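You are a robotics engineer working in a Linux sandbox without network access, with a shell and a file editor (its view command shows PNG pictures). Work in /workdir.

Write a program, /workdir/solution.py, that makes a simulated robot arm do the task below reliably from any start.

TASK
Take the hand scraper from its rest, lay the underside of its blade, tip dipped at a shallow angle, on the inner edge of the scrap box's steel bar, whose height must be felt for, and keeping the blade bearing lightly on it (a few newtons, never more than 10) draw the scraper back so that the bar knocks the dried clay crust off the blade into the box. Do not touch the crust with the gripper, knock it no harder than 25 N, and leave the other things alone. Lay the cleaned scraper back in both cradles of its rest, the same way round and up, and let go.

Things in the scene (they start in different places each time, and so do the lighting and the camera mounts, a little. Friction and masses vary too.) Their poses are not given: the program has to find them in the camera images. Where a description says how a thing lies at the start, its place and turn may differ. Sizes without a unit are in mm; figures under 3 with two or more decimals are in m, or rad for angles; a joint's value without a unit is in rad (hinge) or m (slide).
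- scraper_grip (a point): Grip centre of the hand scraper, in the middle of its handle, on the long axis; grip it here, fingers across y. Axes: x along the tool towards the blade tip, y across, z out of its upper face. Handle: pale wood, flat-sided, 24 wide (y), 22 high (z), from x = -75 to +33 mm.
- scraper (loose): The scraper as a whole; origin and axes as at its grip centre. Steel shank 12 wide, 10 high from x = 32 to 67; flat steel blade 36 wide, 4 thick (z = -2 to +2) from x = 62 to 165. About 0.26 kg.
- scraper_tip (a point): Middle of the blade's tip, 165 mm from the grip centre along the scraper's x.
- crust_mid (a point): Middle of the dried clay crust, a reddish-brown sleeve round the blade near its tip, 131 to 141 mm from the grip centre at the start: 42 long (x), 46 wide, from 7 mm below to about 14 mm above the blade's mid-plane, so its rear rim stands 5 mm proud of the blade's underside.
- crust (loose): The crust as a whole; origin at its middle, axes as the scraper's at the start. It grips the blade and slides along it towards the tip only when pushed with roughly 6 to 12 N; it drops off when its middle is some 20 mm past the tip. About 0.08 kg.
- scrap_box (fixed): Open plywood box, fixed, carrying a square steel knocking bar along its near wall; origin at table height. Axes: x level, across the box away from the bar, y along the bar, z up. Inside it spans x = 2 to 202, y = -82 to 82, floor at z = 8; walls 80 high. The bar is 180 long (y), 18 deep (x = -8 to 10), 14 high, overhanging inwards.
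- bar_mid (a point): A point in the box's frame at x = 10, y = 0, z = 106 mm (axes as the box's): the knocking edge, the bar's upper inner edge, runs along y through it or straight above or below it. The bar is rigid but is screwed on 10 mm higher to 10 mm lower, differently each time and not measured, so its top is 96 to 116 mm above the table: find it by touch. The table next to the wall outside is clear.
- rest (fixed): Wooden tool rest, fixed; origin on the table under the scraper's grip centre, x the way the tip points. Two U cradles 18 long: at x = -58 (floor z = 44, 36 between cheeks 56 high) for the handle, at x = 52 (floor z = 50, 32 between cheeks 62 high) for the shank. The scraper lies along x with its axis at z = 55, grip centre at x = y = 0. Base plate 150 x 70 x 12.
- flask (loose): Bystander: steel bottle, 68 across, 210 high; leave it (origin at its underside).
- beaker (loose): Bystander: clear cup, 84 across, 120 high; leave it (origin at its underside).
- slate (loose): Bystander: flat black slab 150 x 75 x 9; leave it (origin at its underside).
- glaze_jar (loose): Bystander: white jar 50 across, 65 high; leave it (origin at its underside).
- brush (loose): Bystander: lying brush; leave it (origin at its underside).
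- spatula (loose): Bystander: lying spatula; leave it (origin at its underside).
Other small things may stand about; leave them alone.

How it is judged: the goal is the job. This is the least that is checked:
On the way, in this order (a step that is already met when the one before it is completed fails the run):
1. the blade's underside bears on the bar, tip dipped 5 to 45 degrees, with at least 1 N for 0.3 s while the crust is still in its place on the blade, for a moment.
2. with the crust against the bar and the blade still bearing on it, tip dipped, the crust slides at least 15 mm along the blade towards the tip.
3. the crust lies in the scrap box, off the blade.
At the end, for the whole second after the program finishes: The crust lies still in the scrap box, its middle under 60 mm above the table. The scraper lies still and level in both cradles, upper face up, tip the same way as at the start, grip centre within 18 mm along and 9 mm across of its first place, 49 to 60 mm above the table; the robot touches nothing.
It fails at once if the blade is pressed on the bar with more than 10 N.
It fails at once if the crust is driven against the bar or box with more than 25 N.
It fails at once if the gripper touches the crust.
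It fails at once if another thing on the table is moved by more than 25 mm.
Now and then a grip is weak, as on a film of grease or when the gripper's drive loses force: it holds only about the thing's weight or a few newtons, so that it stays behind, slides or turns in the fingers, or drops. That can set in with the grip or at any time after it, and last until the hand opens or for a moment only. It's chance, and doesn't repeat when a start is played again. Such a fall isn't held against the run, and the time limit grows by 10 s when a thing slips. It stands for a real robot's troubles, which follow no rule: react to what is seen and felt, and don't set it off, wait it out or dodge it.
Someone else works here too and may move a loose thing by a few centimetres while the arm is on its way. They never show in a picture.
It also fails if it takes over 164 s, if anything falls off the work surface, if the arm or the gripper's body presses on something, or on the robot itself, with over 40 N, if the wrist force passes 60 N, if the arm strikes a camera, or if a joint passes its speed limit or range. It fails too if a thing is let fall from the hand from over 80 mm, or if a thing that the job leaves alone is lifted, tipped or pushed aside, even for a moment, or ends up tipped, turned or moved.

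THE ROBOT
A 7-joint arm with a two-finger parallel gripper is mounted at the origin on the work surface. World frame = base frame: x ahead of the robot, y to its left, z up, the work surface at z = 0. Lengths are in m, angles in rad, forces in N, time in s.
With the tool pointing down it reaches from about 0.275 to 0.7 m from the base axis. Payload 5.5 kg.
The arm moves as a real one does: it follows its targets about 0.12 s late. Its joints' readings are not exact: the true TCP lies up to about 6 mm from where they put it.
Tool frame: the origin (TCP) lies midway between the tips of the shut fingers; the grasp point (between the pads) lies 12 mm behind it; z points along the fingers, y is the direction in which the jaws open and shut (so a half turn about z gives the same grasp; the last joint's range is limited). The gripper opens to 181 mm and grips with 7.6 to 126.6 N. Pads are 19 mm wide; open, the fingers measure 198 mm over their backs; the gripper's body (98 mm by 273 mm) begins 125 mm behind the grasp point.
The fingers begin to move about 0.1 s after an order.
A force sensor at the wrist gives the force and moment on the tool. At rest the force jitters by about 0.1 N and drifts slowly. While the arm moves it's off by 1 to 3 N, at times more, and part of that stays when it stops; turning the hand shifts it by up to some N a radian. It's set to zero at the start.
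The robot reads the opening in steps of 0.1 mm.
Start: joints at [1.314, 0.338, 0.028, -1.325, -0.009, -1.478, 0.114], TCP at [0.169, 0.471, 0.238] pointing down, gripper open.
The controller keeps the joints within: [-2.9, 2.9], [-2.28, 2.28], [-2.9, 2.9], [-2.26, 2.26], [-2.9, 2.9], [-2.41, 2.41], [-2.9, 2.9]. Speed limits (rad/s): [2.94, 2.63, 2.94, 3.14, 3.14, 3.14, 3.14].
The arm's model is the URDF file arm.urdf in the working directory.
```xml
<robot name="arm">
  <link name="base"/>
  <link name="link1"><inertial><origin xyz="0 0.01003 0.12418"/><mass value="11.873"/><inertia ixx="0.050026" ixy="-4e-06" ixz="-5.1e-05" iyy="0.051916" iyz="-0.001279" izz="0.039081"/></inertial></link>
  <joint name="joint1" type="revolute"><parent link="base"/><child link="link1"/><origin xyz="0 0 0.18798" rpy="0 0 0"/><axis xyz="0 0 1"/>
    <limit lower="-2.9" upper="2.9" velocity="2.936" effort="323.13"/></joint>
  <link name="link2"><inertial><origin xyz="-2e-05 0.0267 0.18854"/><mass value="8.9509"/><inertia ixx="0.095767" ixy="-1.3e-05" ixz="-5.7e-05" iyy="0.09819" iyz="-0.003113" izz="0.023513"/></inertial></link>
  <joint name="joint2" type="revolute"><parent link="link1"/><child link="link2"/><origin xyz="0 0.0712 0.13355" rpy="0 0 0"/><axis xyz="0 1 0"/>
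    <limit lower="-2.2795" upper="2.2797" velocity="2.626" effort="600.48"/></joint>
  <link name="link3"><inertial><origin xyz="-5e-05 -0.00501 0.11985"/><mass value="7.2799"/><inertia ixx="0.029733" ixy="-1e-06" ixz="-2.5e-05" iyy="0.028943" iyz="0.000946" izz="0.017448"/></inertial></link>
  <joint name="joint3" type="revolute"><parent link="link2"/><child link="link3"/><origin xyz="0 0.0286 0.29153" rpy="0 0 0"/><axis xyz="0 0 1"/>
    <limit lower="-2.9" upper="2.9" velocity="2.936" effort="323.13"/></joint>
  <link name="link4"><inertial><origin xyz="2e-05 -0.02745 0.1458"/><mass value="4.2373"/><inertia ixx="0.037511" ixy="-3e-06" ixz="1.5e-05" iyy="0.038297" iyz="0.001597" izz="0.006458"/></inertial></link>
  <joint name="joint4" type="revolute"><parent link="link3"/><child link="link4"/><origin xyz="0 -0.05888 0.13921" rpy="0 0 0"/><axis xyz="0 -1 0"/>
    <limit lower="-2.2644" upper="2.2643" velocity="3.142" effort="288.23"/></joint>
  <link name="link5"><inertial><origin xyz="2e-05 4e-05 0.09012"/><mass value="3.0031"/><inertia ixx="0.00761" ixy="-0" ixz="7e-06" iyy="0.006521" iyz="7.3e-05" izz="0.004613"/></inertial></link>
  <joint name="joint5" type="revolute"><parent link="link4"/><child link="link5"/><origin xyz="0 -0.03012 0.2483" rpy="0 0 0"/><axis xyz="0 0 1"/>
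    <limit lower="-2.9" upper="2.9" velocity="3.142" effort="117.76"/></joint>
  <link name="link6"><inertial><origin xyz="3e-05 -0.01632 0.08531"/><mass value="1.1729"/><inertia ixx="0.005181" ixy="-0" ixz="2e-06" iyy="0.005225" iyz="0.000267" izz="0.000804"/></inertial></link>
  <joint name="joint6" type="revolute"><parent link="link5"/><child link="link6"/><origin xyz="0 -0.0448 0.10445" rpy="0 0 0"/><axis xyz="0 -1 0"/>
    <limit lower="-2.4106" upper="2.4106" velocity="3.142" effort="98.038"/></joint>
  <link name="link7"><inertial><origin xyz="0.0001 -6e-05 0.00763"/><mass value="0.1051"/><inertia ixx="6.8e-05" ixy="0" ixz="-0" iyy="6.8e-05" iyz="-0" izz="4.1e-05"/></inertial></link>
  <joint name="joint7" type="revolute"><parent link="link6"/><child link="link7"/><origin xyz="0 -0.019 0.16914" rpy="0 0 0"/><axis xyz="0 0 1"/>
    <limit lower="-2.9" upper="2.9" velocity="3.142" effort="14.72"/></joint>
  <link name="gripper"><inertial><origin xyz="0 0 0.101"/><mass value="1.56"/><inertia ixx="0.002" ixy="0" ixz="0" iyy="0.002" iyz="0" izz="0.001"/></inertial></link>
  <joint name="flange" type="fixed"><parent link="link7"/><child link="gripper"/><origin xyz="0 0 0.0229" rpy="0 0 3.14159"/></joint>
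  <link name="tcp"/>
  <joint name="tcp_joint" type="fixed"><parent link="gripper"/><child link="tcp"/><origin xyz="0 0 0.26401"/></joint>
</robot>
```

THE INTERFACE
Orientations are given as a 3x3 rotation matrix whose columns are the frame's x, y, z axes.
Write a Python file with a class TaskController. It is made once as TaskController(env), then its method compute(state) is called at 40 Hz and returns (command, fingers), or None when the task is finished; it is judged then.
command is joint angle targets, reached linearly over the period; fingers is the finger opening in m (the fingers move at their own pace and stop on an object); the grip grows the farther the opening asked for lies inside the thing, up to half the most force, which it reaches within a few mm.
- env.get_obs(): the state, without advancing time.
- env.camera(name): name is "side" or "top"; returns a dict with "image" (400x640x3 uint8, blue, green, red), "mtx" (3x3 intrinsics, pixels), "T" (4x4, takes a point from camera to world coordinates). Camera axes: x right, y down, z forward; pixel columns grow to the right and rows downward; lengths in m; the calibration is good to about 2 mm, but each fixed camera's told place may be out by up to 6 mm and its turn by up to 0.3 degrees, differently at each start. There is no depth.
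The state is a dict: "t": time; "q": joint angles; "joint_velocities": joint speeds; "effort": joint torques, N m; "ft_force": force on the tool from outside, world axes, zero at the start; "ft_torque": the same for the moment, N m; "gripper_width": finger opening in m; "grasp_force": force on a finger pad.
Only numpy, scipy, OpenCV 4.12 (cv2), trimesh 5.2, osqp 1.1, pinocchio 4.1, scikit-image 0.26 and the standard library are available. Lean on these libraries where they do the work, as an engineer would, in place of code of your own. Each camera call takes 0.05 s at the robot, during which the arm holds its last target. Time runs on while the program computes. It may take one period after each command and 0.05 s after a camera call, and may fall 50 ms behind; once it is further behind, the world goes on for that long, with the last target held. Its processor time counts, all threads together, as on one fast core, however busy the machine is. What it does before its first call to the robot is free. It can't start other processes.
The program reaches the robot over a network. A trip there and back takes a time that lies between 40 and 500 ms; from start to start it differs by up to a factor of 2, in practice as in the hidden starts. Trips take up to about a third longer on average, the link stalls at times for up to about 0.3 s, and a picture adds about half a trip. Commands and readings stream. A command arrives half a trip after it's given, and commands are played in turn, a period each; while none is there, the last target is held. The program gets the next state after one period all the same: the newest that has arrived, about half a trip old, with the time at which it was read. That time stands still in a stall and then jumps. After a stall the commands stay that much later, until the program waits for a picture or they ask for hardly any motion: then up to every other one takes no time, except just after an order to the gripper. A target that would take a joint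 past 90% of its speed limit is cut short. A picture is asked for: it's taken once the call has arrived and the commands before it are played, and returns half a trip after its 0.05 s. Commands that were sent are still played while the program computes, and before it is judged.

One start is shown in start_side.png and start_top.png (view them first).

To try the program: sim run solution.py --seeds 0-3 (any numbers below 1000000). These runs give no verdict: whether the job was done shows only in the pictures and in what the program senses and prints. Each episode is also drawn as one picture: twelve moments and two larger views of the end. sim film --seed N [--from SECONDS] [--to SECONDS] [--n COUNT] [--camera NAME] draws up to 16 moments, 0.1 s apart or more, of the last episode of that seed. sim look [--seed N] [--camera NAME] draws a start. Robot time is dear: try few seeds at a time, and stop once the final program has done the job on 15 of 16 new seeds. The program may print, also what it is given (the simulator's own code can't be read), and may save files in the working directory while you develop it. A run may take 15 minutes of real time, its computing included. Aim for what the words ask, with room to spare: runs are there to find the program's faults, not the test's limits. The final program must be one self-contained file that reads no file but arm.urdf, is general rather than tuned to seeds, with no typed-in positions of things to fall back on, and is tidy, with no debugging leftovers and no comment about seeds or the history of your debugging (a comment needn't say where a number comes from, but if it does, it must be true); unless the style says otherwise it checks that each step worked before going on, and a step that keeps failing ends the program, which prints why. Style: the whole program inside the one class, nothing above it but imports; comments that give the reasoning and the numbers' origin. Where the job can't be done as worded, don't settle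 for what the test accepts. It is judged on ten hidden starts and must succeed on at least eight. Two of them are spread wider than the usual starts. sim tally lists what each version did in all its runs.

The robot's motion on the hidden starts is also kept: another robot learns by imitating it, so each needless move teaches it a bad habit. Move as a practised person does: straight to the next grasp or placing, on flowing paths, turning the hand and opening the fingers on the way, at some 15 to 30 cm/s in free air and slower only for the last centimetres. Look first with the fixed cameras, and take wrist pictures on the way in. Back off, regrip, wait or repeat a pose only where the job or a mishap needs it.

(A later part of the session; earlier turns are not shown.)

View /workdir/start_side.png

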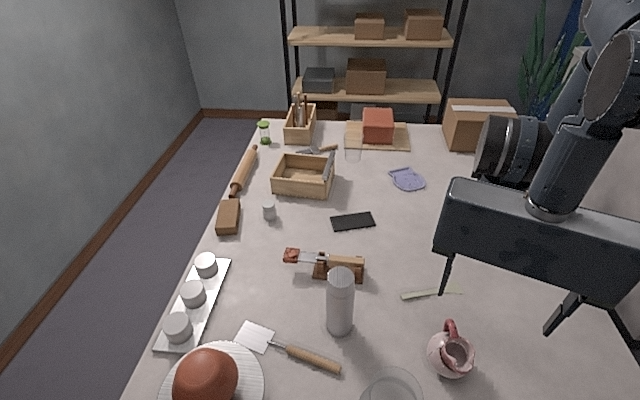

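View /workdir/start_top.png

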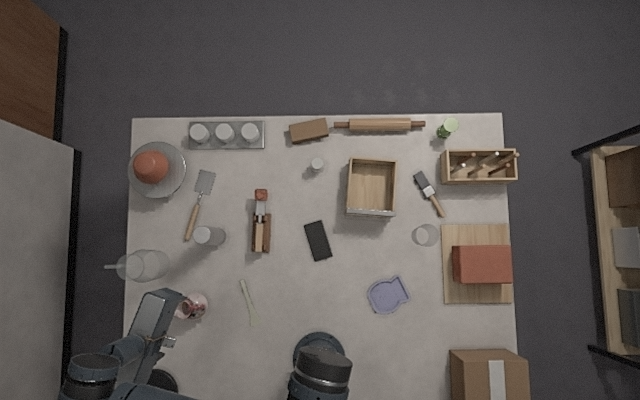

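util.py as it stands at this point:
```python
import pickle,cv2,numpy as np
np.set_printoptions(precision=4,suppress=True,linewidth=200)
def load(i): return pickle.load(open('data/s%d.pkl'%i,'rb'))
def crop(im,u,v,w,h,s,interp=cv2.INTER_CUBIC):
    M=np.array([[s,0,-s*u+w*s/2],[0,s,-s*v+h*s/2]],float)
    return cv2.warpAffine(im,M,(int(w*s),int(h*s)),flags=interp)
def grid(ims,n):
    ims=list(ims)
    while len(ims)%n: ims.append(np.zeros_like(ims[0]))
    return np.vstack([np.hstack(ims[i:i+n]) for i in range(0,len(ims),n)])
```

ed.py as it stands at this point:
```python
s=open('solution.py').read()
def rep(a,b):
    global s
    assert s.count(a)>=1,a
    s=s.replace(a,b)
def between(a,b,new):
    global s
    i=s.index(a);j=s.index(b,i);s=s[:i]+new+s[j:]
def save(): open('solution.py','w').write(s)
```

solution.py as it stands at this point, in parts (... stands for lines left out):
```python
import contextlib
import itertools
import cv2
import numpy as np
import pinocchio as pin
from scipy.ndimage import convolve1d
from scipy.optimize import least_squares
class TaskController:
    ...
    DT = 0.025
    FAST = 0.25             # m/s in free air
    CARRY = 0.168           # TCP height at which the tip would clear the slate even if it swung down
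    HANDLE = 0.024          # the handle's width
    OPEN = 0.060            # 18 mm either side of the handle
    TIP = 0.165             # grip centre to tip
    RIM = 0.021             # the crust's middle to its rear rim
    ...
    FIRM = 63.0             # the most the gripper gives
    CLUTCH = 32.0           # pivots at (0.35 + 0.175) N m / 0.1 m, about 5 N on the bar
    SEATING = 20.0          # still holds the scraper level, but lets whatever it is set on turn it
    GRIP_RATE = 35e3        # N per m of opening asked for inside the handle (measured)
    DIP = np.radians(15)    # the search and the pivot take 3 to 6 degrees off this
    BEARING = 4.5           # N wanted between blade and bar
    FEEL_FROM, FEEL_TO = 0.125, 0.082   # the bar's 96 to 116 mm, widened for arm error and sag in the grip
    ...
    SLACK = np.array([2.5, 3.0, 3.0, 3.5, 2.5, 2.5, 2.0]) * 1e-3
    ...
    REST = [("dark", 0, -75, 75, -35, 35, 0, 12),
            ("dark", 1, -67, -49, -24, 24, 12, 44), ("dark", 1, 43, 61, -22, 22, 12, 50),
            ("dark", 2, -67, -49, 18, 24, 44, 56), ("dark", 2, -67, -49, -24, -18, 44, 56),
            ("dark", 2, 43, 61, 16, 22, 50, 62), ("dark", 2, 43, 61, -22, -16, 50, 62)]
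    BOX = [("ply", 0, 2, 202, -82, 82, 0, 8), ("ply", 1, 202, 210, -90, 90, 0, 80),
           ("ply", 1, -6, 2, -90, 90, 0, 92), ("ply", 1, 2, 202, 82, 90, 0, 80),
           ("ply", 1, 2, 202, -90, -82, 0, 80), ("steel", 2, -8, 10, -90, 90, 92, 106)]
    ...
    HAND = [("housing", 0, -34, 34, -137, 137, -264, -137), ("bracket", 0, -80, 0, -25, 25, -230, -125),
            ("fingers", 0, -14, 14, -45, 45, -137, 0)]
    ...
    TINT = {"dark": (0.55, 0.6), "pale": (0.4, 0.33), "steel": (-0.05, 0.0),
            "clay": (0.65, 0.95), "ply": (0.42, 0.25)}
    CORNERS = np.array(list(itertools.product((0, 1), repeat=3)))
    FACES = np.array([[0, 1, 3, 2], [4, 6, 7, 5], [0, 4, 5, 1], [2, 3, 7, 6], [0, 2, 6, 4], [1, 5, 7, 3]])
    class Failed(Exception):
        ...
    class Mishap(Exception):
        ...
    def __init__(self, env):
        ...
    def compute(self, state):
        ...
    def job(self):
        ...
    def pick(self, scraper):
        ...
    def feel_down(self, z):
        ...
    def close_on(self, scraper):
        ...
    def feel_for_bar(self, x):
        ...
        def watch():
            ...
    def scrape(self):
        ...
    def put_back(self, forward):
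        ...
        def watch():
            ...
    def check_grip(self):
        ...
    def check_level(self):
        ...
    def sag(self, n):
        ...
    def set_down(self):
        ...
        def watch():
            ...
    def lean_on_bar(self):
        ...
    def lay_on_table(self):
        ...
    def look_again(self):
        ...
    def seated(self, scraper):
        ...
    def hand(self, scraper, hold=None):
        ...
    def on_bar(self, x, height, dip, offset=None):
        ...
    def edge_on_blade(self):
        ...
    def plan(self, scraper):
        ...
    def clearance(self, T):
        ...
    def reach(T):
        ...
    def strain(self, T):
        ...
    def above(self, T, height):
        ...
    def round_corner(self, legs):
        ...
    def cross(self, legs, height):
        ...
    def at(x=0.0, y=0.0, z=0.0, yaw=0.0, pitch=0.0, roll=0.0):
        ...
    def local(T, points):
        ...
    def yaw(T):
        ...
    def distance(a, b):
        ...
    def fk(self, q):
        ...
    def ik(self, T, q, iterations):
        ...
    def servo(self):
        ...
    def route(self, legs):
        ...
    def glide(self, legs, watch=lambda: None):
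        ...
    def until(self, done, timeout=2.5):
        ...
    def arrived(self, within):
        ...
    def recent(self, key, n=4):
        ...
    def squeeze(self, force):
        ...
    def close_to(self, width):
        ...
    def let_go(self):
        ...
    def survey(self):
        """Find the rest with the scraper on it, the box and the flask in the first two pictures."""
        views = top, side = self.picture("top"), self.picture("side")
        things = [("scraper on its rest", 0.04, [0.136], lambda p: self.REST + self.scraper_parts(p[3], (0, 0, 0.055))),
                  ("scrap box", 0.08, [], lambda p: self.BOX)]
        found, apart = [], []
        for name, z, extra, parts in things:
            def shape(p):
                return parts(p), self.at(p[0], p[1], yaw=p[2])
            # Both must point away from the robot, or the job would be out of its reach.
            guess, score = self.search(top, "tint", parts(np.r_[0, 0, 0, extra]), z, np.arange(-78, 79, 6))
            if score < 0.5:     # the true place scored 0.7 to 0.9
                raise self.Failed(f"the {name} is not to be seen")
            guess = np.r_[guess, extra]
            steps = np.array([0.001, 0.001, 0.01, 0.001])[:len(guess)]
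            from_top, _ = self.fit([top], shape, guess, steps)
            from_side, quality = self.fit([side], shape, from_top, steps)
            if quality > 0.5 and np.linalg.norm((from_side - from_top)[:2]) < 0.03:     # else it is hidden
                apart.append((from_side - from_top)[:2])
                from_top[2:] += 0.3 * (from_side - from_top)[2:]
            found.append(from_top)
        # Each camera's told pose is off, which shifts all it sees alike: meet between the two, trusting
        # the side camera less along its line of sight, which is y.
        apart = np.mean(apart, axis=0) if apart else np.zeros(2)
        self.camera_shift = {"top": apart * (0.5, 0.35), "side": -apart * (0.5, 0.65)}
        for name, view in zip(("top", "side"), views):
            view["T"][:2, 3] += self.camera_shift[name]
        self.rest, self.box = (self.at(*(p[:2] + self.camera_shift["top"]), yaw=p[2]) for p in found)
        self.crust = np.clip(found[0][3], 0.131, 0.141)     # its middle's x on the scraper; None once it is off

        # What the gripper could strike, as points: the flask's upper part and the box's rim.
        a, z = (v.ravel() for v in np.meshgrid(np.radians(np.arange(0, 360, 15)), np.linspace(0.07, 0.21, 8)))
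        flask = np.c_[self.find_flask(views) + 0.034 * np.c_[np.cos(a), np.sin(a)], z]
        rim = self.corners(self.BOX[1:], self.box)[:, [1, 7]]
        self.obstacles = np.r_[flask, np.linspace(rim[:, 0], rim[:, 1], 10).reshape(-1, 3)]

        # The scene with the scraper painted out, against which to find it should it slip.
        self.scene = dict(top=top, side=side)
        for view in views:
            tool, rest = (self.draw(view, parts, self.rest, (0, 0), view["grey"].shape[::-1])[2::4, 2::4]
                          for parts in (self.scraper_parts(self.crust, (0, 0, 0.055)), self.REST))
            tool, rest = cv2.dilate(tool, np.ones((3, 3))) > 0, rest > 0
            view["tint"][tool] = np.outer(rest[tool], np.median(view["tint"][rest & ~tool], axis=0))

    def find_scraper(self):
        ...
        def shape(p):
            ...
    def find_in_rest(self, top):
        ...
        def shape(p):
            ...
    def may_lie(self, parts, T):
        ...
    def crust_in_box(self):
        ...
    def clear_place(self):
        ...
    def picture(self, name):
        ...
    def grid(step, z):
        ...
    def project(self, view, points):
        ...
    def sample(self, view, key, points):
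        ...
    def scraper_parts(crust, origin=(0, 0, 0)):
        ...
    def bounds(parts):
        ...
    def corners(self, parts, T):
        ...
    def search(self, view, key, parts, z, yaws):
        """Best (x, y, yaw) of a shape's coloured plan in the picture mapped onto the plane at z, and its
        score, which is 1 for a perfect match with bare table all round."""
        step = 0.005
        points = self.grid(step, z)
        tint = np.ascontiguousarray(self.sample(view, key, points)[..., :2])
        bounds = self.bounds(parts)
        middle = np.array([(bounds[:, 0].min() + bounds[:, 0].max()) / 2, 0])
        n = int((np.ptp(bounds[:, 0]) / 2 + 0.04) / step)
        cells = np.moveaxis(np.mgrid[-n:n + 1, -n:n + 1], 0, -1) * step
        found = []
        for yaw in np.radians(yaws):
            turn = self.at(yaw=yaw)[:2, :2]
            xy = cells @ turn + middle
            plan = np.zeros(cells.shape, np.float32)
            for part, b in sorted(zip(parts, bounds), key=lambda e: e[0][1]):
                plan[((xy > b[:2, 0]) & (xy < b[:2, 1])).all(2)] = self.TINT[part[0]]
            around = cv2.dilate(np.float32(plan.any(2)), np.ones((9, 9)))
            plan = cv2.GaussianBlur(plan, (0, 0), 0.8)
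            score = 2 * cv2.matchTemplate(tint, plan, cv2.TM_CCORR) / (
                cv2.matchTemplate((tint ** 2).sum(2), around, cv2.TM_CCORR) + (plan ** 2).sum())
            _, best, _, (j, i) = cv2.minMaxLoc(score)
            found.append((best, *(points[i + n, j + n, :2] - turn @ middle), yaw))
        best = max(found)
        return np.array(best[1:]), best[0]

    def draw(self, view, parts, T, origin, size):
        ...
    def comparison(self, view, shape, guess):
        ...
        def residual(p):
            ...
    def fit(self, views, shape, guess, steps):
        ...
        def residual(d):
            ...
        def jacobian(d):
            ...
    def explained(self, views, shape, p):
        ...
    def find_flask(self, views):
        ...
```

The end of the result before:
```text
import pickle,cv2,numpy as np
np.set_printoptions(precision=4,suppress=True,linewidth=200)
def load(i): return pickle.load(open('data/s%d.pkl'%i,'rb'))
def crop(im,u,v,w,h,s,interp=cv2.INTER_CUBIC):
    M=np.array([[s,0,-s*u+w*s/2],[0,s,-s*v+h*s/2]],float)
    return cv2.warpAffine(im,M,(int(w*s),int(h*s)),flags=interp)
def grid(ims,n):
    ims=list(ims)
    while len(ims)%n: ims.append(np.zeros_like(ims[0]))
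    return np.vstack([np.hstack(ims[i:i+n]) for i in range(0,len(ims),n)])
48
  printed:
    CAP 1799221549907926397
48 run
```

```bash
cd /workdir && cat > off5.py <<'EOF'
import solution,time,sys,glob
from util import *
class Env:
    def __init__(s,d): s.d=d
    def camera(s,n): return s.d[n]
class C(solution.TaskController):
    def search(s,*a):
        r=super().search(*a);s.sc.append(r[1]);return r
    def fit(s,*a):
        r=super().fit(*a);s.qu.append(r[1]);return r
    def find_flask(s,v):
        s.fl=super().find_flask(v);return s.fl
ims=[]
for f in sorted(glob.glob('data2/s*.pkl'))+(sorted(glob.glob('data/s*.pkl')) if len(sys.argv)>1 else []):
    d=pickle.load(open(f,'rb'));c=C(Env(d));c.sc=[];c.qu=[];t=time.process_time();r=c.compute(d['obs'])
    try:
        print(f[-7:-4],np.round(c.sc,2),np.round(c.qu,2),np.round([*c.rest[:2,3],c.yaw(c.rest),*c.box[:2,3],c.yaw(c.box),*c.fl,c.crust],3),np.round(c.hold,3),c.offset,'%.3f'%c.clearance(c.hand(c.seat)),np.round(c.camera_shift['top']*1e3,1),'%.2f'%(time.process_time()-t))
    except Exception as e: print(f,c.sc,c.qu,e);continue
    im=d['top']['image'].copy();v=c.scene['top']
    for P in (c.corners(c.scraper_parts(c.crust,(0,0,.055)),c.rest).reshape(-1,3),c.corners(c.BOX[5:],c.box).reshape(-1,3),np.array([[*c.fl,.21]])):
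        for u in c.project(v,P): cv2.circle(im,tuple(np.round(u).astype(int)),1 if len(P)>1 else 3,(0,255,0),-1)
    im=im[110:330,110:470].copy();cv2.putText(im,f[-7:-4],(2,14),0,.5,(0,255,255));ims.append(im)
for k in range(0,len(ims),25): cv2.imwrite('pics/s%d.png'%(k//25),grid(ims[k:k+25],5))
EOF
python off5.py
```

```text
210 [0.86 0.86] [0.9  0.78 0.78 0.73] [ 0.506  0.096 -0.017  0.533 -0.097  0.056  0.494  0.362  0.138] [0.    0.    0.021] 0 0.058 [1.3 2.5] 1.75
214 [0.71 0.85] [0.84 0.73 0.8  0.74] [ 0.35  -0.567  0.214  0.425  0.293  0.201  0.404  0.452  0.141] [ 0.    -0.052  0.021] 0 0.640 [ 4.  -0.7] 1.76
300 [0.74 0.89] [0.93 0.92 0.85 0.66] [ 0.44   0.103  0.107  0.518 -0.263 -0.125  0.44   0.386  0.134] [0.    0.    0.021] 0 0.111 [-0.5 -1.8] 1.31
301 [0.91 0.84] [0.92 0.6  0.76 0.62] [ 0.459  0.212 -0.229  0.556 -0.296  0.217  0.476  0.35   0.14 ] [0.017 0.367 0.021] 0.045 0.009 [-0.1  3.6] 1.81
302 [0.91 0.88] [0.9  0.91 0.76 0.64] [ 0.461  0.141  0.113  0.601 -0.247  0.04   0.488  0.41   0.134] [0.    0.    0.021] 0 0.096 [-2.5  1.1] 1.38
303 [0.85 0.81] [0.89 0.91 0.77 0.63] [ 0.421  0.105  0.175  0.44  -0.241 -0.113  0.464  0.362  0.14 ] [0.    0.    0.021] 0 0.087 [-2.4  0. ] 1.46
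304 [0.76 0.78] [0.91 0.95 0.63 0.61] [ 0.504 -0.13  -0.24   0.227 -0.585 -0.013  0.44   0.368  0.137] [0.    0.    0.021] 0 0.254 [-1.5 -6.9] 1.47
305 [0.88 0.86] [0.89 0.7  0.79 0.72] [ 0.447  0.257 -0.007  0.476 -0.213  0.013  0.428  0.392  0.132] [0.008 0.524 0.021] 0 0.023 [-2.7 -4.7] 1.45
306 [0.79 0.89] [0.91 0.81 0.86 0.84] [ 0.458  0.163 -0.247  0.567 -0.201  0.177  0.464  0.344  0.136] [0.008 0.262 0.021] 0.025 0.026 [-1.7 -0.8] 1.61
307 [0.72 0.85] [0.84 0.7  0.84 0.79] [ 0.352 -0.552 -0.07   0.48   0.289  0.205  0.35   0.254  0.141] [ 0.017 -0.209  0.021] -0.025 0.629 [-0.9 -2.3] 2.51
308 [0.88 0.89] [0.89 0.92 0.85 0.84] [ 0.473  0.084  0.143  0.502 -0.165  0.001  0.416  0.428  0.136] [0.    0.    0.021] 0 0.070 [-2.4 -0.2] 1.69
309 [0.89 0.94] [0.91 0.93 0.82 0.77] [ 0.458 -0.224 -0.092  0.573  0.203  0.066  0.41   0.368  0.132] [0.    0.    0.021] 0 0.224 [-3.8  3.9] 1.56
310 [0.9  0.89] [0.89 0.93 0.82 0.82] [ 0.519 -0.1    0.1    0.481  0.337  0.093  0.404  0.362  0.137] [-0.024 -0.262  0.021] -0.045 0.223 [-5.9  0. ] 2.24
311 [0.79 0.83] [0.91 0.93 0.79 0.82] [ 0.428 -0.126 -0.203  0.531  0.291  0.101  0.476  0.422  0.134] [ 0.    -0.157  0.021] -0.045 0.216 [-4.9 -1.4] 2.10
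312 [0.87 0.89] [0.89 0.89 0.84 0.61] [ 0.458 -0.307  0.052  0.455  0.173 -0.238  0.458 -0.568  0.139] [0.    0.    0.021] 0 0.090 [ 6.8 -0.8] 2.16
313 [0.85 0.91] [0.88 0.92 0.85 0.75] [ 0.504 -0.205  0.096  0.489  0.216 -0.042  0.422  0.404  0.14 ] [0.    0.    0.021] -0.025 0.206 [-1.8 -2.7] 1.58
314 [0.73 0.81] [0.91 0.66 0.71 0.72] [ 0.465  0.319 -0.103  0.632 -0.217  0.06   0.416  0.434  0.138] [0.017 0.105 0.021] 0.045 0.022 [6.6 0.4] 2.75
315 [0.74 0.81] [0.92 0.92 0.84 0.67] [ 0.549 -0.183  0.128  0.455  0.212  0.119  0.41   0.434  0.141] [0.    0.    0.021] 0 0.190 [2.1 1.7] 1.68
316 [0.85 0.8 ] [0.89 0.82 0.83 0.52] [ 0.424 -0.094  0.201  0.472  0.108  0.003  0.416  0.398  0.137] [0.    0.    0.021] 0 0.071 [ 3.7 -1.9] 1.43
317 [0.74 0.86] [0.91 0.94 0.87 0.8 ] [ 0.486  0.162 -0.093  0.509 -0.278  0.141  0.452  0.398  0.134] [0.    0.    0.021] 0 0.064 [-1.6 -1. ] 1.18
318 [0.78 0.85] [0.91 0.93 0.9  0.83] [ 0.422 -0.231  0.002  0.526  0.258 -0.202  0.47   0.416  0.136] [0.    0.    0.021] -0.045 0.277 [4.4 2.8] 1.55
319 [0.87 0.86] [0.91 0.61 0.79 0.74] [ 0.441  0.257  0.085  0.549 -0.124 -0.111  0.458  0.356  0.131] [-0.024 -0.314  0.021] 0 0.020 [ 0.1 -1.5] 1.36
320 [0.86 0.88] [0.89 0.93 0.8  0.87] [ 0.556  0.19   0.164  0.469 -0.196  0.07   0.482  0.428  0.14 ] [0.    0.    0.021] 0 0.076 [ 3.4 -3.8] 1.38
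321 [0.89 0.92] [0.92 0.94 0.74 0.74] [ 0.538  0.113 -0.159  0.55  -0.179  0.107  0.482  0.398  0.139] [0.    0.    0.021] 0 0.089 [ 0.5 -1.8] 1.39
322 [0.7  0.86] [0.88 0.73 0.85 0.29] [ 0.349 -0.567  0.126  0.443 -0.346 -0.127  0.446  0.362  0.141] [0.    0.    0.021] 0 0.086 [-1.6 -4.3] 1.28
323 [0.87 0.88] [0.91 0.85 0.79 0.82] [ 0.504  0.261  0.231  0.497 -0.084  0.125  0.41   0.374  0.132] [0.    0.262 0.021] 0 0.030 [0.2 0.9] 1.48
324 [0.9  0.91] [0.91 0.69 0.84 0.75] [ 0.48   0.313  0.155  0.484 -0.136 -0.089  0.422  0.422  0.136] [0.008 0.367 0.021] 0 0.025 [-4.2 -1.7] 2.18
325 [0.75 0.82] [0.9  0.82 0.85 0.65] [ 0.396 -0.334 -0.051  0.497  0.19   0.076  0.476  0.428  0.137] [0.    0.    0.021] 0 0.311 [ 0.1 -0. ] 1.55
326 [0.9  0.85] [0.89 0.92 0.76 0.7 ] [ 0.45  -0.208  0.042  0.561  0.122  0.205  0.494  0.434  0.134] [0.    0.    0.021] 0 0.153 [-1.2  0.3] 1.72
327 [0.82 0.79] [0.9  0.87 0.79 0.41] [ 0.548 -0.152  0.09   0.46   0.092 -0.173  0.41   0.434  0.137] [0.    0.    0.021] 0 0.091 [2.4 4.2] 1.59
328 [0.9  0.91] [0.89 0.87 0.8  0.76] [ 0.462 -0.156  0.218  0.46   0.282  0.087  0.392  0.404  0.136] [ 0.    -0.209  0.021] 0 0.223 [4.9 3.7] 1.67
329 [0.71 0.85] [0.9  0.61 0.87 0.7 ] [ 0.347 -0.566  0.152  0.484 -0.298  0.228  0.452  0.422  0.141] [0.    0.    0.021] 0 0.156 [ 2.9 -2.5] 1.68
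330 [0.85 0.81] [0.89 0.93 0.72 0.67] [ 0.579 -0.126 -0.179  0.579  0.163 -0.111  0.47   0.38   0.14 ] [0.    0.    0.021] 0 0.089 [-2.4 -1.4] 1.42
331 [0.85 0.81] [0.9  0.91 0.69 0.63] [ 0.455  0.112  0.116  0.618 -0.174 -0.087  0.47   0.386  0.14 ] [0.    0.    0.021] 0 0.100 [0.2 1.8] 1.43
332 [0.71 0.88] [0.83 0.74 0.84 0.65] [ 0.348 -0.564  0.136  0.555  0.319  0.084  0.434  0.422  0.141] [ 0.    -0.209  0.021] 0 0.694 [ 0.5 -2.9] 1.82
333 [0.76 0.82] [0.92 0.66 0.87 0.81] [ 0.472  0.315  0.032  0.491 -0.199  0.148  0.476  0.422  0.136] [-0.024 -0.419  0.021] 0 0.015 [0.9 1.2] 2.24
334 [0.76 0.86] [0.92 0.9  0.86 0.71] [ 0.5   -0.24   0.26   0.497  0.201 -0.086  0.416  0.374  0.14 ] [0.    0.    0.021] -0.025 0.221 [-0.7  3. ] 1.94
335 [0.87 0.93] [0.9  0.93 0.85 0.83] [ 0.522  0.073 -0.039  0.515 -0.162 -0.063  0.458  0.35   0.14 ] [0.    0.    0.021] 0 0.066 [0.6 0.3] 1.64
336 [0.9  0.91] [0.89 0.81 0.8  0.52] [ 0.503  0.268 -0.223  0.464 -0.259 -0.2    0.428  0.41   0.138] [0.    0.    0.021] 0 0.037 [ 4.8 -1.2] 1.73
337 [0.84 0.8 ] [0.91 0.94 0.88 0.84] [ 0.485  0.098  0.201  0.524 -0.229  0.206  0.446  0.38   0.134] [0.    0.    0.021] 0 0.113 [-1.9  1.1] 1.55
338 [0.81 0.87] [0.92 0.7  0.83 0.75] [ 0.445  0.179 -0.217  0.541 -0.222  0.054  0.434  0.374  0.134] [0.    0.105 0.021] 0 0.026 [-3.6  3.4] 1.61
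339 [0.73 0.8 ] [0.92 0.61 0.8  0.73] [ 0.43   0.34   0.011  0.556 -0.138  0.174  0.422  0.446  0.137] [0.017 0.419 0.021] 0.045 0.008 [-1.2 -0.7] 2.06
340 [0.73 0.78] [0.92 0.94 0.6  0.58] [ 0.522 -0.237 -0.223  0.23  -0.582 -0.005  0.452  0.374  0.137] [0.    0.    0.021] 0 0.159 [ 5.6 -1.8] 1.43
341 [0.72 0.82] [0.85 0.58 0.88 0.78] [ 0.351 -0.555  0.123  0.51  -0.279  0.199  0.416  0.422  0.141] [0.    0.    0.021] 0 0.172 [-4.6  5.1] 1.42
342 [0.88 0.88] [0.89 0.91 0.85 0.73] [ 0.46  -0.185 -0.226  0.526  0.2   -0.186  0.398  0.368  0.138] [0.    0.    0.021] 0 0.175 [-1.6  2.4] 1.49
343 [0.88 0.87] [0.9  0.9  0.83 0.56] [ 0.504 -0.139 -0.163  0.534  0.102 -0.198  0.41   0.404  0.133] [0.    0.    0.021] 0 0.067 [ 5.3 -1.2] 1.53
344 [0.7  0.89] [0.87 0.68 0.82 0.71] [ 0.351 -0.56   0.188  0.54   0.229 -0.07   0.416  0.434  0.141] [0.    0.    0.021] 0 0.587 [-1.8 -3.7] 1.48
345 [0.87 0.9 ] [0.91 0.69 0.78 0.7 ] [ 0.453  0.3    0.09   0.528 -0.131 -0.161  0.452  0.416  0.131] [-0.024 -0.367  0.021] -0.045 0.011 [-2.1  0.7] 2.19
```

```bash
cd /workdir && cat > off6.py <<'EOF'
import solution,time,sys,glob
from util import *
class Env:
    def __init__(s,d): s.d=d
    def camera(s,n): return s.d[n]
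def maps(self,view,parts,z,yaws,margin,ch):
    step=.005;points=self.grid(step,z);tint=np.ascontiguousarray(self.sample(view,'tint',points)[...,:2]);bounds=self.bounds(parts)
    middle=np.array([(bounds[:,0].min()+bounds[:,0].max())/2,0]);n=int((np.ptp(bounds[:,0])/2+.04)/step)
    cells=np.moveaxis(np.mgrid[-n:n+1,-n:n+1],0,-1)*step;out={}
    for yaw in np.radians(yaws):
        turn=self.at(yaw=yaw)[:2,:2];xy=cells@turn+middle;plan=np.zeros(cells.shape,np.float32)
        for part,b in sorted(zip(parts,bounds),key=lambda e:e[0][1]): plan[((xy>b[:2,0])&(xy<b[:2,1])).all(2)]=self.TINT[part[0]]
        ar=cv2.dilate(np.float32(plan.any(2)),np.ones((margin,margin)));plan=cv2.GaussianBlur(plan,(0,0),.8)
        C=cv2.matchTemplate(tint,plan,cv2.TM_CCORR);E=cv2.matchTemplate((tint**2).sum(2),ar,cv2.TM_CCORR);P=(plan**2).sum()
        N=ar.sum();mi=[cv2.matchTemplate(np.ascontiguousarray(tint[...,k]),ar,cv2.TM_CCORR) for k in(0,1)];mp=plan.sum((0,1))
        C0=C-(mi[0]*mp[0]+mi[1]*mp[1])/N;E0=np.maximum(E-(mi[0]**2+mi[1]**2)/N,0);P0=P-(mp**2).sum()/N
        for k,v in dict(old=2*C/(E+P),cos=C/np.sqrt((E+.03*P)*P),z=2*C0/(E0+P0),zn=C0/np.sqrt((E0+.03*P0)*P0)).items(): out.setdefault(k,[]).append(v)
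    return points[n:-n,n:-n],{k:np.max(v,0) for k,v in out.items()}
R={}
for f in sorted(glob.glob('data2/s*.pkl'))+sorted(glob.glob('data/s*.pkl')):
    d=pickle.load(open(f,'rb'));c=solution.TaskController(Env(d));top=c.picture('top')
    for name,parts,z in(('rest',c.REST+c.scraper_parts(.136,(0,0,.055)),.04),('box',c.BOX,.08)):
        for m in(9,13):
            p,M=maps(c,top,parts,z,np.arange(-78,79,6),m,2)
            inner=(abs(p[...,1])<.42)&(p[...,0]>.35)&(p[...,0]<.75)
            for k,S in M.items():
                i=np.where(inner,S,-1).argmax();q=p.reshape(-1,3)[i];far=np.linalg.norm(p-q,axis=2)>.12
                R.setdefault((name,m,k),[]).append((S.flat[i],S[far].max()))
for k,v in R.items():
    v=np.array(v);print(k,'true min %.2f med %.2f; false max %.2f; gap'%(v[:,0].min(),np.median(v[:,0]),v[:,1].max()),np.sort(v[:,0]-v[:,1])[:6].round(2))
EOF
python off6.py
```

```text
('rest', 9, 'old') true min 0.67 med 0.85; false max 0.73; gap [-0.05 -0.03 -0.02 -0.02 -0.   -0.  ]
('rest', 9, 'cos') true min 0.85 med 0.91; false max 0.76; gap [0.15 0.15 0.16 0.17 0.17 0.18]
('rest', 9, 'z') true min 0.62 med 0.81; false max 0.50; gap [0.26 0.28 0.28 0.3  0.31 0.31]
('rest', 9, 'zn') true min 0.80 med 0.87; false max 0.62; gap [0.27 0.35 0.37 0.37 0.37 0.37]
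('rest', 13, 'old') true min 0.67 med 0.85; false max 0.69; gap [0.01 0.02 0.04 0.04 0.05 0.05]
('rest', 13, 'cos') true min 0.85 med 0.91; false max 0.73; gap [0.19 0.2  0.2  0.22 0.22 0.22]
('rest', 13, 'z') true min 0.64 med 0.82; false max 0.50; gap [0.25 0.26 0.27 0.29 0.3  0.31]
('rest', 13, 'zn') true min 0.81 med 0.89; false max 0.62; gap [0.29 0.35 0.36 0.36 0.37 0.37]
('box', 9, 'old') true min 0.71 med 0.87; false max 0.82; gap [-0.07 -0.01  0.01  0.01  0.02  0.03]
('box', 9, 'cos') true min 0.89 med 0.93; false max 0.83; gap [0.1  0.1  0.11 0.11 0.11 0.11]
('box', 9, 'z') true min 0.65 med 0.79; false max 0.60; gap [0.11 0.13 0.16 0.17 0.17 0.18]
('box', 9, 'zn') true min 0.81 med 0.88; false max 0.59; gap [0.27 0.27 0.27 0.28 0.29 0.29]
('box', 13, 'old') true min 0.71 med 0.86; false max 0.79; gap [-0.03  0.03  0.04  0.04  0.05  0.06]
('box', 13, 'cos') true min 0.88 med 0.93; false max 0.80; gap [0.1  0.12 0.12 0.12 0.12 0.13]
('box', 13, 'z') true min 0.65 med 0.81; false max 0.62; gap [0.1  0.12 0.16 0.16 0.17 0.19]
('box', 13, 'zn') true min 0.78 med 0.89; false max 0.61; gap [0.22 0.26 0.26 0.28 0.28 0.29]
```

```bash
cd /workdir && cat off2.py; python off2.py > o2a.txt 2>&1; cat > e6.py <<'EOF'
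from ed import *
rep('''        """Best (x, y, yaw) of a shape's coloured plan in the picture mapped onto the plane at z, and its
        score, which is 1 for a perfect match with bare table all round."""
''','''        """Best (x, y, yaw) of a shape's coloured plan in the picture mapped onto the plane at z, and its score.

        The score is the normalised correlation over the plan and 20 mm of table round it. With the means
        taken out, a large thing that merely has the right colour does not match.
        """
''')
rep('''        bounds = self.bounds(parts)
        middle = np.array([(bounds''','''        layers = (tint ** 2).sum(2), *cv2.split(tint)
        bounds = self.bounds(parts)
        middle = np.array([(bounds''')
rep('''            score = 2 * cv2.matchTemplate(tint, plan, cv2.TM_CCORR) / (
                cv2.matchTemplate((tint ** 2).sum(2), around, cv2.TM_CCORR) + (plan ** 2).sum())
''','''            plan -= around[..., None] * plan.sum((0, 1)) / around.sum()
            # Written out, because OpenCV's masked form has no floor under the variance of plain ground.
            squares, *sums = (cv2.matchTemplate(layer, around, cv2.TM_CCORR) for layer in layers)
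            variance, own = squares - np.square(sums).sum(0) / around.sum(), np.sum(plan ** 2)
            score = cv2.matchTemplate(tint, plan, cv2.TM_CCORR) / np.sqrt((variance + 0.03 * own) * own)
''')
rep('''            if score < 0.5:     # the true place scored 0.7 to 0.9''','''            if score < 0.65:    # true places were seen to score 0.8 and more, clutter up to 0.62''')
save()
EOF
python e6.py; python off5.py all | tee o1.txt | cut -c1-150; python off2.py > o2b.txt 2>&1; paste -d'\n' o2a.txt o2b.txt
```

```text
import solution,glob,time,pinocchio as pin
from util import *
ims=[]
for f in sorted(glob.glob('logs/f*')):
    D=pickle.load(open(f,'rb'));pics=[dict(v) for _,_,v,_ in D['pics']]
    for v,n in zip(pics[2:],('top','side')): v['T']=v['T'].copy();v['T'][:2,3]-=D['shift'][n]
    class Env:
        def camera(s,n): return pics.pop(0)
    c=solution.TaskController(Env());P=list(pics);c.survey();c.crust=D['crust'] and c.crust;c.heading=0;t=time.process_time()
    try: T=c.find_scraper()
    except c.Failed as e: print(f,e);continue
    print(f,T[:3,3],np.degrees(pin.rpy.matrixToRpy(T[:3,:3].copy())).round(1),c.crust,c.seated(T),c.local(c.rest,T[:3,3]),'%.1f s'%(time.process_time()-t))
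    for v,n in zip(P[2:],('top','side')):
        v=dict(v);v['T']=c.at(*c.camera_shift[n])@v['T'];lo=(c.project(v,(T@[.04,0,0,1])[:3])-55).astype(int)
        im=cv2.resize(v['image'][lo[1]:lo[1]+110,lo[0]:lo[0]+110],None,fx=4,fy=4,interpolation=cv2.INTER_CUBIC);L=c.draw(v,c.scraper_parts(c.crust),T,lo,(110,110))
        im[(L!=np.roll(L,1,0))|(L!=np.roll(L,1,1))]=(0,255,0);ims.append(im)
cv2.imwrite('pics/z.png',grid(ims,4))
210 [0.9  0.87] [0.9  0.78 0.79 0.72] [ 0.506  0.096 -0.017  0.533 -0.098  0.067  0.494  0.362  0.138] [0.    0.    0.021] 0 0.060 [1.2 2.8] 2.03
214 [0.84 0.87] [0.9  0.93 0.8  0.74] [ 0.472 -0.221 -0.23   0.424  0.297  0.201  0.404  0.446  0.137] [ 0.    -0.052  0.021] 0 0.294 [3.9 3.1] 2.36
300 [0.88 0.91] [0.93 0.92 0.85 0.66] [ 0.44   0.103  0.107  0.518 -0.263 -0.125  0.44   0.386  0.134] [0.    0.    0.021] 0 0.111 [-0.5 -1.8] 1.95
301 [0.89 0.85] [0.92 0.6  0.76 0.62] [ 0.459  0.212 -0.229  0.556 -0.296  0.217  0.476  0.35   0.14 ] [0.017 0.367 0.021] 0.045 0.009 [-0.1  3.6] 1.5
302 [0.9  0.85] [0.9  0.91 0.77 0.64] [ 0.461  0.14   0.113  0.601 -0.248  0.044  0.488  0.41   0.134] [0.    0.    0.021] 0 0.096 [-2.6  1.1] 1.47
303 [0.88 0.86] [0.89 0.91 0.77 0.63] [ 0.421  0.105  0.175  0.44  -0.241 -0.113  0.464  0.362  0.14 ] [0.    0.    0.021] 0 0.087 [-2.4  0. ] 1.95
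304 [0.87 0.87] [0.91 0.95 0.83 0.65] [ 0.505 -0.128 -0.24   0.45   0.163  0.047  0.44   0.368  0.137] [0.    0.    0.021] 0 0.105 [-1.2 -4.9] 1.97
305 [0.87 0.86] [0.89 0.7  0.79 0.72] [ 0.447  0.257 -0.007  0.476 -0.213  0.013  0.428  0.392  0.132] [0.008 0.524 0.021] 0 0.023 [-2.7 -4.7] 2.19
306 [0.89 0.9 ] [0.91 0.81 0.86 0.84] [ 0.458  0.163 -0.247  0.567 -0.201  0.177  0.464  0.344  0.136] [0.008 0.262 0.021] 0.025 0.026 [-1.7 -0.8] 2.1
307 [0.84 0.9 ] [0.91 0.91 0.84 0.79] [ 0.469 -0.175  0.175  0.48   0.291  0.205  0.35   0.254  0.139] [0.017 0.209 0.021] 0.045 0.237 [-0.8  0.2] 2.8
308 [0.89 0.88] [0.89 0.92 0.85 0.84] [ 0.473  0.084  0.143  0.502 -0.165  0.001  0.416  0.428  0.136] [0.    0.    0.021] 0 0.070 [-2.4 -0.2] 1.96
309 [0.9 0.9] [0.91 0.93 0.82 0.77] [ 0.458 -0.224 -0.092  0.573  0.203  0.066  0.41   0.368  0.132] [0.    0.    0.021] 0 0.224 [-3.8  3.9] 2.12
310 [0.91 0.88] [0.89 0.93 0.82 0.82] [ 0.519 -0.1    0.1    0.481  0.337  0.093  0.404  0.362  0.137] [-0.024 -0.262  0.021] -0.045 0.223 [-5.9  0. ]
311 [0.89 0.86] [0.91 0.93 0.79 0.82] [ 0.428 -0.126 -0.203  0.531  0.291  0.101  0.476  0.422  0.134] [ 0.    -0.157  0.021] -0.045 0.216 [-4.9 -1.4]
312 [0.87 0.91] [0.89 0.89 0.84 0.61] [ 0.458 -0.307  0.052  0.455  0.173 -0.238  0.458 -0.568  0.139] [0.    0.    0.021] 0 0.090 [ 6.8 -0.8] 1.83
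313 [0.86 0.89] [0.88 0.92 0.86 0.75] [ 0.504 -0.204  0.096  0.489  0.216 -0.045  0.422  0.404  0.14 ] [0.    0.    0.021] -0.025 0.206 [-1.8 -2.6] 1.
314 [0.81 0.81] [0.91 0.66 0.71 0.72] [ 0.465  0.319 -0.103  0.632 -0.217  0.06   0.416  0.434  0.138] [0.017 0.105 0.021] 0.045 0.022 [6.6 0.4] 2.35
315 [0.84 0.89] [0.92 0.92 0.84 0.67] [ 0.549 -0.183  0.128  0.455  0.212  0.119  0.41   0.434  0.141] [0.    0.    0.021] 0 0.190 [2.1 1.7] 1.83
316 [0.89 0.88] [0.89 0.82 0.83 0.52] [ 0.424 -0.094  0.201  0.472  0.108  0.003  0.416  0.398  0.137] [0.    0.    0.021] 0 0.071 [ 3.7 -1.9] 1.62
317 [0.84 0.9 ] [0.91 0.94 0.88 0.8 ] [ 0.486  0.162 -0.089  0.509 -0.279  0.147  0.452  0.398  0.134] [0.    0.    0.021] 0 0.064 [-1.7 -0.8] 1.38
318 [0.86 0.9 ] [0.91 0.93 0.9  0.83] [ 0.422 -0.231  0.002  0.526  0.258 -0.202  0.47   0.416  0.136] [0.    0.    0.021] -0.045 0.277 [4.4 2.8] 2.18
319 [0.88 0.88] [0.91 0.61 0.79 0.74] [ 0.441  0.257  0.085  0.549 -0.124 -0.111  0.458  0.356  0.131] [-0.024 -0.314  0.021] 0 0.020 [ 0.1 -1.5] 1.94
320 [0.86 0.89] [0.89 0.93 0.8  0.87] [ 0.556  0.19   0.164  0.469 -0.196  0.07   0.482  0.428  0.14 ] [0.    0.    0.021] 0 0.076 [ 3.4 -3.8] 2.02
321 [0.88 0.86] [0.92 0.94 0.74 0.74] [ 0.538  0.113 -0.159  0.55  -0.179  0.107  0.482  0.398  0.139] [0.    0.    0.021] 0 0.089 [ 0.5 -1.8] 1.90
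322 [0.87 0.9 ] [0.92 0.92 0.85 0.29] [ 0.449  0.084  0.002  0.444 -0.34  -0.127  0.446  0.362  0.137] [0.    0.    0.021] 0 0.107 [-0.6  1.2] 1.97
323 [0.88 0.88] [0.91 0.85 0.79 0.82] [ 0.504  0.261  0.231  0.497 -0.084  0.125  0.41   0.374  0.132] [0.    0.262 0.021] 0 0.030 [0.2 0.9] 1.85
324 [0.89 0.89] [0.91 0.69 0.84 0.75] [ 0.48   0.313  0.155  0.484 -0.136 -0.089  0.422  0.422  0.136] [0.008 0.367 0.021] 0 0.025 [-4.2 -1.7] 2.10
325 [0.83 0.89] [0.9  0.82 0.85 0.65] [ 0.396 -0.334 -0.051  0.497  0.19   0.076  0.476  0.428  0.137] [0.    0.    0.021] 0 0.311 [ 0.1 -0. ] 1.45
326 [0.9  0.87] [0.89 0.92 0.76 0.7 ] [ 0.45  -0.208  0.042  0.561  0.122  0.205  0.494  0.434  0.134] [0.    0.    0.021] 0 0.153 [-1.2  0.3] 1.85
327 [0.86 0.87] [0.9  0.87 0.79 0.41] [ 0.548 -0.152  0.09   0.46   0.092 -0.173  0.41   0.434  0.137] [0.    0.    0.021] 0 0.091 [2.4 4.2] 1.92
328 [0.91 0.89] [0.89 0.87 0.8  0.76] [ 0.462 -0.156  0.218  0.46   0.282  0.087  0.392  0.404  0.136] [ 0.    -0.209  0.021] 0 0.223 [4.9 3.7] 2.15
329 [0.8  0.88] [0.91 0.7  0.87 0.7 ] [ 0.464  0.28   0.216  0.485 -0.292  0.228  0.452  0.428  0.133] [-0.024 -0.314  0.021] 0 0.016 [3.8 4. ] 1.56
330 [0.86 0.84] [0.89 0.93 0.72 0.67] [ 0.579 -0.126 -0.179  0.579  0.163 -0.111  0.47   0.38   0.14 ] [0.    0.    0.021] 0 0.089 [-2.4 -1.4] 1.58
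331 [0.89 0.83] [0.9  0.91 0.7  0.63] [ 0.455  0.112  0.116  0.618 -0.174 -0.086  0.47   0.386  0.14 ] [0.    0.    0.021] 0 0.100 [0.2 1.6] 1.35
332 [0.85 0.87] [0.91 0.88 0.84 0.65] [ 0.429 -0.285 -0.14   0.554  0.322  0.084  0.434  0.416  0.138] [ 0.    -0.209  0.021] 0 0.400 [-0.5 -0.5] 1.89
333 [0.85 0.89] [0.92 0.66 0.88 0.81] [ 0.472  0.315  0.032  0.491 -0.199  0.148  0.476  0.422  0.136] [-0.024 -0.419  0.021] 0 0.014 [1.1 1.5] 2.46
334 [0.86 0.88] [0.92 0.9  0.86 0.71] [ 0.5   -0.24   0.26   0.497  0.201 -0.086  0.416  0.374  0.14 ] [0.    0.    0.021] -0.025 0.221 [-0.7  3. ] 2.
335 [0.89 0.9 ] [0.9  0.93 0.85 0.83] [ 0.522  0.073 -0.039  0.515 -0.162 -0.063  0.458  0.35   0.14 ] [0.    0.    0.021] 0 0.066 [0.6 0.3] 1.98
336 [0.87 0.89] [0.89 0.81 0.8  0.52] [ 0.503  0.268 -0.223  0.464 -0.259 -0.2    0.428  0.41   0.138] [0.    0.    0.021] 0 0.037 [ 4.8 -1.2] 2.04
337 [0.91 0.9 ] [0.91 0.94 0.88 0.84] [ 0.485  0.098  0.201  0.524 -0.229  0.206  0.446  0.38   0.134] [0.    0.    0.021] 0 0.113 [-1.9  1.1] 1.64
338 [0.89 0.87] [0.92 0.7  0.83 0.75] [ 0.445  0.179 -0.217  0.541 -0.223  0.06   0.434  0.368  0.134] [0.    0.209 0.021] 0 0.028 [-3.6  3.6] 1.38
339 [0.83 0.87] [0.92 0.61 0.8  0.73] [ 0.43   0.34   0.011  0.556 -0.138  0.174  0.422  0.446  0.137] [0.017 0.419 0.021] 0.045 0.008 [-1.2 -0.7] 1.8
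340 [0.84 0.85] [0.92 0.94 0.83 0.85] [ 0.521 -0.237 -0.223  0.532  0.273  0.077  0.458  0.368  0.137] [ 0.    -0.209  0.021] -0.025 0.281 [ 4.9 -1.8]
341 [0.85 0.88] [0.93 0.94 0.88 0.78] [ 0.495  0.116  0.216  0.511 -0.28   0.199  0.416  0.422  0.137] [0.    0.    0.021] 0 0.144 [-3.8  4.4] 1.35
342 [0.87 0.89] [0.89 0.91 0.85 0.73] [ 0.46  -0.185 -0.226  0.526  0.2   -0.186  0.398  0.368  0.138] [0.    0.    0.021] 0 0.175 [-1.6  2.4] 1.33
343 [0.9 0.9] [0.9  0.9  0.83 0.56] [ 0.504 -0.139 -0.163  0.534  0.102 -0.198  0.41   0.404  0.133] [0.    0.    0.021] 0 0.067 [ 5.3 -1.2] 1.37
344 [0.82 0.88] [0.91 0.92 0.82 0.71] [ 0.552 -0.172 -0.142  0.541  0.233 -0.07   0.416  0.434  0.135] [0.    0.    0.021] 0 0.187 [-0.7 -0.2] 1.27
345 [0.86 0.88] [0.91 0.69 0.78 0.7 ] [ 0.453  0.3    0.09   0.528 -0.131 -0.161  0.452  0.416  0.131] [-0.024 -0.367  0.021] -0.045 0.011 [-2.1  0.7]
/s0 [0.9  0.86] [0.9  0.94 0.79 0.83] [ 0.458 -0.092  0.123  0.498  0.278 -0.24   0.44   0.41   0.138] [ 0.    -0.209  0.021] 0 0.164 [-3.1  0.9] 1.80
/s1 [0.88 0.9 ] [0.91 0.7  0.83 0.77] [ 0.465  0.312 -0.042  0.587 -0.272  0.221  0.41   0.41   0.132] [0.008 0.209 0.021] 0.045 0.024 [ 2.2 -2.9] 1.9
s10 [0.87 0.86] [0.92 0.93 0.81 0.62] [ 0.481 -0.13   0.174  0.591  0.112 -0.186  0.47   0.38   0.14 ] [0.    0.    0.021] 0 0.100 [0.3 3.1] 1.46
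s11 [0.92 0.9 ] [0.88 0.94 0.83 0.73] [ 0.428 -0.057 -0.173  0.574  0.093 -0.232  0.47   0.374  0.132] [0.    0.    0.021] 0 0.096 [ 6.5 -1.1] 2.11
s12 [0.91 0.89] [0.91 0.92 0.81 0.69] [ 0.486  0.163 -0.192  0.585 -0.102 -0.157  0.428  0.422  0.135] [0.    0.    0.021] 0 0.095 [ 1.  -2.1] 2.10
s13 [0.86 0.89] [0.92 0.95 0.86 0.72] [ 0.543  0.166 -0.246  0.544 -0.258 -0.107  0.452  0.428  0.139] [0.    0.    0.021] 0 0.118 [-3.6 -2.4] 2.00
s14 [0.91 0.85] [0.9  0.9  0.72 0.6 ] [ 0.46   0.129  0.111  0.612 -0.121  0.187  0.434  0.428  0.135] [0.    0.    0.021] 0 0.119 [ 2.6 -1.4] 1.72
s15 [0.88 0.9 ] [0.92 0.92 0.86 0.61] [ 0.499 -0.133 -0.065  0.549  0.153 -0.226  0.41   0.374  0.131] [0.    0.    0.021] 0 0.091 [-1.  -0.2] 1.57
/s2 [0.88 0.87] [0.92 0.92 0.78 0.77] [ 0.455 -0.293 -0.215  0.533  0.287 -0.205  0.428  0.392  0.135] [0.    0.    0.021] -0.025 0.363 [0.5 2.9] 2.01
/s3 [0.86 0.88] [0.89 0.79 0.77 0.68] [ 0.499  0.175 -0.173  0.553 -0.263  0.055  0.488  0.362  0.14 ] [0.    0.209 0.021] 0 0.023 [-0.4  1.2] 1.31
/s4 [0.87 0.9 ] [0.88 0.94 0.8  0.73] [ 0.549 -0.129 -0.153  0.546  0.168 -0.213  0.416  0.404  0.139] [0.    0.    0.021] 0 0.097 [2.2 1.7] 1.89
/s5 [0.85 0.9 ] [0.89 0.72 0.81 0.7 ] [ 0.454  0.323 -0.241  0.585 -0.24  -0.101  0.44   0.44   0.14 ] [0.017 0.209 0.021] 0.045 0.016 [-0.1 -0.1] 1.9
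/s6 [0.88 0.9 ] [0.92 0.92 0.91 0.51] [ 0.507 -0.127 -0.077  0.433  0.236 -0.069  0.458  0.392  0.14 ] [0.    0.    0.021] 0 0.160 [1.2 2.4] 1.51
/s7 [0.87 0.88] [0.89 0.92 0.8  0.63] [ 0.581  0.116  0.17   0.479 -0.267 -0.118  0.446  0.446  0.136] [0.    0.    0.021] 0 0.182 [1.8 0.5] 1.23
/s8 [0.85 0.88] [0.89 0.93 0.8  0.87] [ 0.452 -0.232 -0.057  0.544  0.255  0.137  0.416  0.392  0.14 ] [0.    0.    0.021] -0.025 0.275 [-2.  -2.2] 1.
/s9 [0.84 0.87] [0.9  0.72 0.79 0.5 ] [ 0.51   0.246  0.215  0.436 -0.251  0.138  0.458  0.398  0.141] [0.017 0.367 0.021] 0 0.017 [-2.8  3.2] 1.60
logs/f18691892258.pkl [ 0.4399 -0.2499  0.0473] [  0.  -33.2  -8. ] 0.14968850037907783 False [ 0.0009 -0.4288  0.0473] 2.0 s
logs/f18691892258.pkl [ 0.4399 -0.2499  0.0473] [  0.  -33.2  -8. ] 0.14968850037907783 False [ 0.0009 -0.4288  0.0473] 1.9 s
logs/f18736897745.pkl [0.5493 0.1629 0.055 ] [  0.    0.  -14.1] None True [ 0.0066 -0.0018  0.055 ] 2.9 s
logs/f18736897745.pkl [0.5493 0.1629 0.055 ] [  0.    0.  -14.1] None True [ 0.0066 -0.0018  0.055 ] 2.9 s
logs/f18778986050.pkl [0.4589 0.1859 0.0182] [  0.    3.1 -62.4] 0.15452758327097985 False [-0.1366  0.2973  0.0182] 2.7 s
logs/f18778986050.pkl [0.4589 0.1859 0.0182] [  0.    3.1 -62.4] 0.15452758327097985 False [-0.1366  0.2973  0.0182] 1.7 s
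logs/f18828106442.pkl [ 0.4105 -0.0584  0.0125] [ 0.   3.7 -4.3] None False [-0.057   0.0824  0.0125] 2.4 s
logs/f18828106442.pkl [ 0.4105 -0.0584  0.0125] [ 0.   3.7 -4.3] None False [-0.057   0.0824  0.0125] 2.0 s
logs/f18876470172.pkl [0.3586 0.2367 0.0509] [  0.  -35.8  -4.2] 0.13933996709509885 False [-0.1754  0.3514  0.0509] 4.0 s
logs/f18876470172.pkl [0.3586 0.2367 0.0509] [  0.  -35.8  -4.2] 0.13933996709509885 False [-0.1754  0.3514  0.0509] 5.7 s
logs/f18908082003.pkl [0.3721 0.2333 0.0917] [  0.  -12.2  -3. ] 0.14243671783835626 False [-0.1617  0.3491  0.0917] 4.8 s
logs/f18908082003.pkl [0.3721 0.2333 0.0917] [  0.  -12.2  -3. ] 0.14243671783835626 False [-0.1617  0.3491  0.0917] 6.3 s
logs/f18948868925.pkl [0.3414 0.1974 0.0482] [  0.  -32.6  -4.2] 0.15791688242508797 False [-0.1896  0.311   0.0482] 6.7 s
logs/f18948868925.pkl [0.3414 0.1974 0.0482] [  0.  -32.6  -4.2] 0.15791688242508797 False [-0.1896  0.311   0.0482] 8.0 s
logs/f20163689295.pkl [0.4416 0.1443 0.0125] [ 0.   3.7 45. ] None False [0.0087 0.2767 0.0125] 2.8 s
logs/f20163689295.pkl [0.4416 0.1443 0.0125] [ 0.   3.7 45. ] None False [0.0087 0.2767 0.0125] 2.6 s
logs/f20195190365.pkl [ 0.485  -0.1296  0.055 ] [ 0.  -0.   9.9] None True [ 0.0041 -0.0006  0.055 ] 2.8 s
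logs/f20195190365.pkl [ 0.485  -0.1296  0.055 ] [ 0.  -0.   9.9] None True [ 0.0041 -0.0006  0.055 ] 2.1 s
logs/f20248132038.pkl [0.3583 0.2368 0.0498] [  0.  -36.3  -2.8] 0.14097135414291873 False [-0.1758  0.3515  0.0498] 6.3 s
logs/f20248132038.pkl [0.3583 0.2368 0.0498] [  0.  -36.3  -2.8] 0.14097135414291873 False [-0.1758  0.3515  0.0498] 5.4 s
logs/f20292099698.pkl [ 0.5097 -0.128   0.055 ] [ 0.   0.  -4.4] None True [ 0.0031 -0.0006  0.055 ] 2.9 s
logs/f20292099698.pkl [ 0.5097 -0.128   0.055 ] [ 0.   0.  -4.4] None True [ 0.0031 -0.0006  0.055 ] 2.1 s
logs/f20338297819.pkl [ 0.437  -0.2507  0.0475] [  0.  -32.6  -7.2] 0.15215486438121179 False [-0.0017 -0.4302  0.0475] 2.8 s
logs/f20338297819.pkl [ 0.437  -0.2507  0.0475] [  0.  -32.6  -7.2] 0.15215486438121179 False [-0.0017 -0.4302  0.0475] 2.9 s
logs/f20366491218.pkl [0.5494 0.1628 0.055 ] [  0.    0.  -14.1] None True [ 0.0068 -0.0019  0.055 ] 2.5 s
logs/f20366491218.pkl [0.5494 0.1628 0.055 ] [  0.    0.  -14.1] None True [ 0.0068 -0.0019  0.055 ] 2.6 s
logs/f20654132439.pkl [ 0.3814 -0.0963  0.0125] [  0.    2.  -46.7] 0.1382538873992331 False [-0.0536 -0.2744  0.0125] 2.9 s
logs/f20654132439.pkl [ 0.3814 -0.0963  0.0125] [  0.    2.  -46.7] 0.1382538873992331 False [-0.0536 -0.2744  0.0125] 2.9 s
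logs/f20700108561.pkl [0.4947 0.1595 0.055 ] [  0.   0. -11.] None True [ 0.0089 -0.0017  0.055 ] 3.1 s
logs/f20700108561.pkl [0.4947 0.1595 0.055 ] [  0.   0. -11.] None True [ 0.0089 -0.0017  0.055 ] 3.4 s
logs/f20822927229.pkl [ 0.5016 -0.1341  0.055 ] [ 0.   0.  -3.7] 0.1314863948037308 True [ 0.0025 -0.0011  0.055 ] 2.3 s
logs/f20822927229.pkl [ 0.5016 -0.1339  0.055 ] [ 0.   0.  -3.7] 0.13157306677858638 True [ 0.0025 -0.0009  0.055 ] 2.2 s
logs/f20859317323.pkl [ 0.5047 -0.1343  0.055 ] [ 0.   0.  -3.7] None True [ 0.0057 -0.0011  0.055 ] 1.3 s
logs/f20859317323.pkl [ 0.5047 -0.1343  0.055 ] [ 0.   0.  -3.7] None True [ 0.0057 -0.0011  0.055 ] 1.8 s
logs/f20898460579.pkl [0.4251 0.0975 0.0125] [  0.    3.7 -26.2] None False [-0.0451  0.3278  0.0125] 1.7 s
logs/f20898460579.pkl [0.4251 0.0975 0.0125] [  0.    3.7 -26.2] None False [-0.0451  0.3278  0.0125] 2.8 s
logs/f20929352962.pkl [ 0.453  -0.2331  0.055 ] [ 0.   0.  -3.3] None True [ 0.0015 -0.0007  0.055 ] 2.4 s
logs/f20929352962.pkl [ 0.453  -0.2331  0.055 ] [ 0.   0.  -3.3] None True [ 0.0015 -0.0007  0.055 ] 2.8 s
logs/f20990354473.pkl [ 0.4257 -0.1004  0.0125] [ 0.   3.7 36.6] None False [-0.0333  0.1303  0.0125] 1.7 s
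logs/f20990354473.pkl [ 0.4257 -0.1004  0.0125] [ 0.   3.7 36.6] None False [-0.0333  0.1303  0.0125] 1.8 s
logs/f21022722747.pkl [ 0.4592 -0.2327  0.055 ] [ 0.   0.  -3.3] None True [0.0076 0.0001 0.055 ] 2.2 s
logs/f21022722747.pkl [ 0.4592 -0.2327  0.055 ] [ 0.   0.  -3.3] None True [0.0076 0.0001 0.055 ] 2.8 s
```

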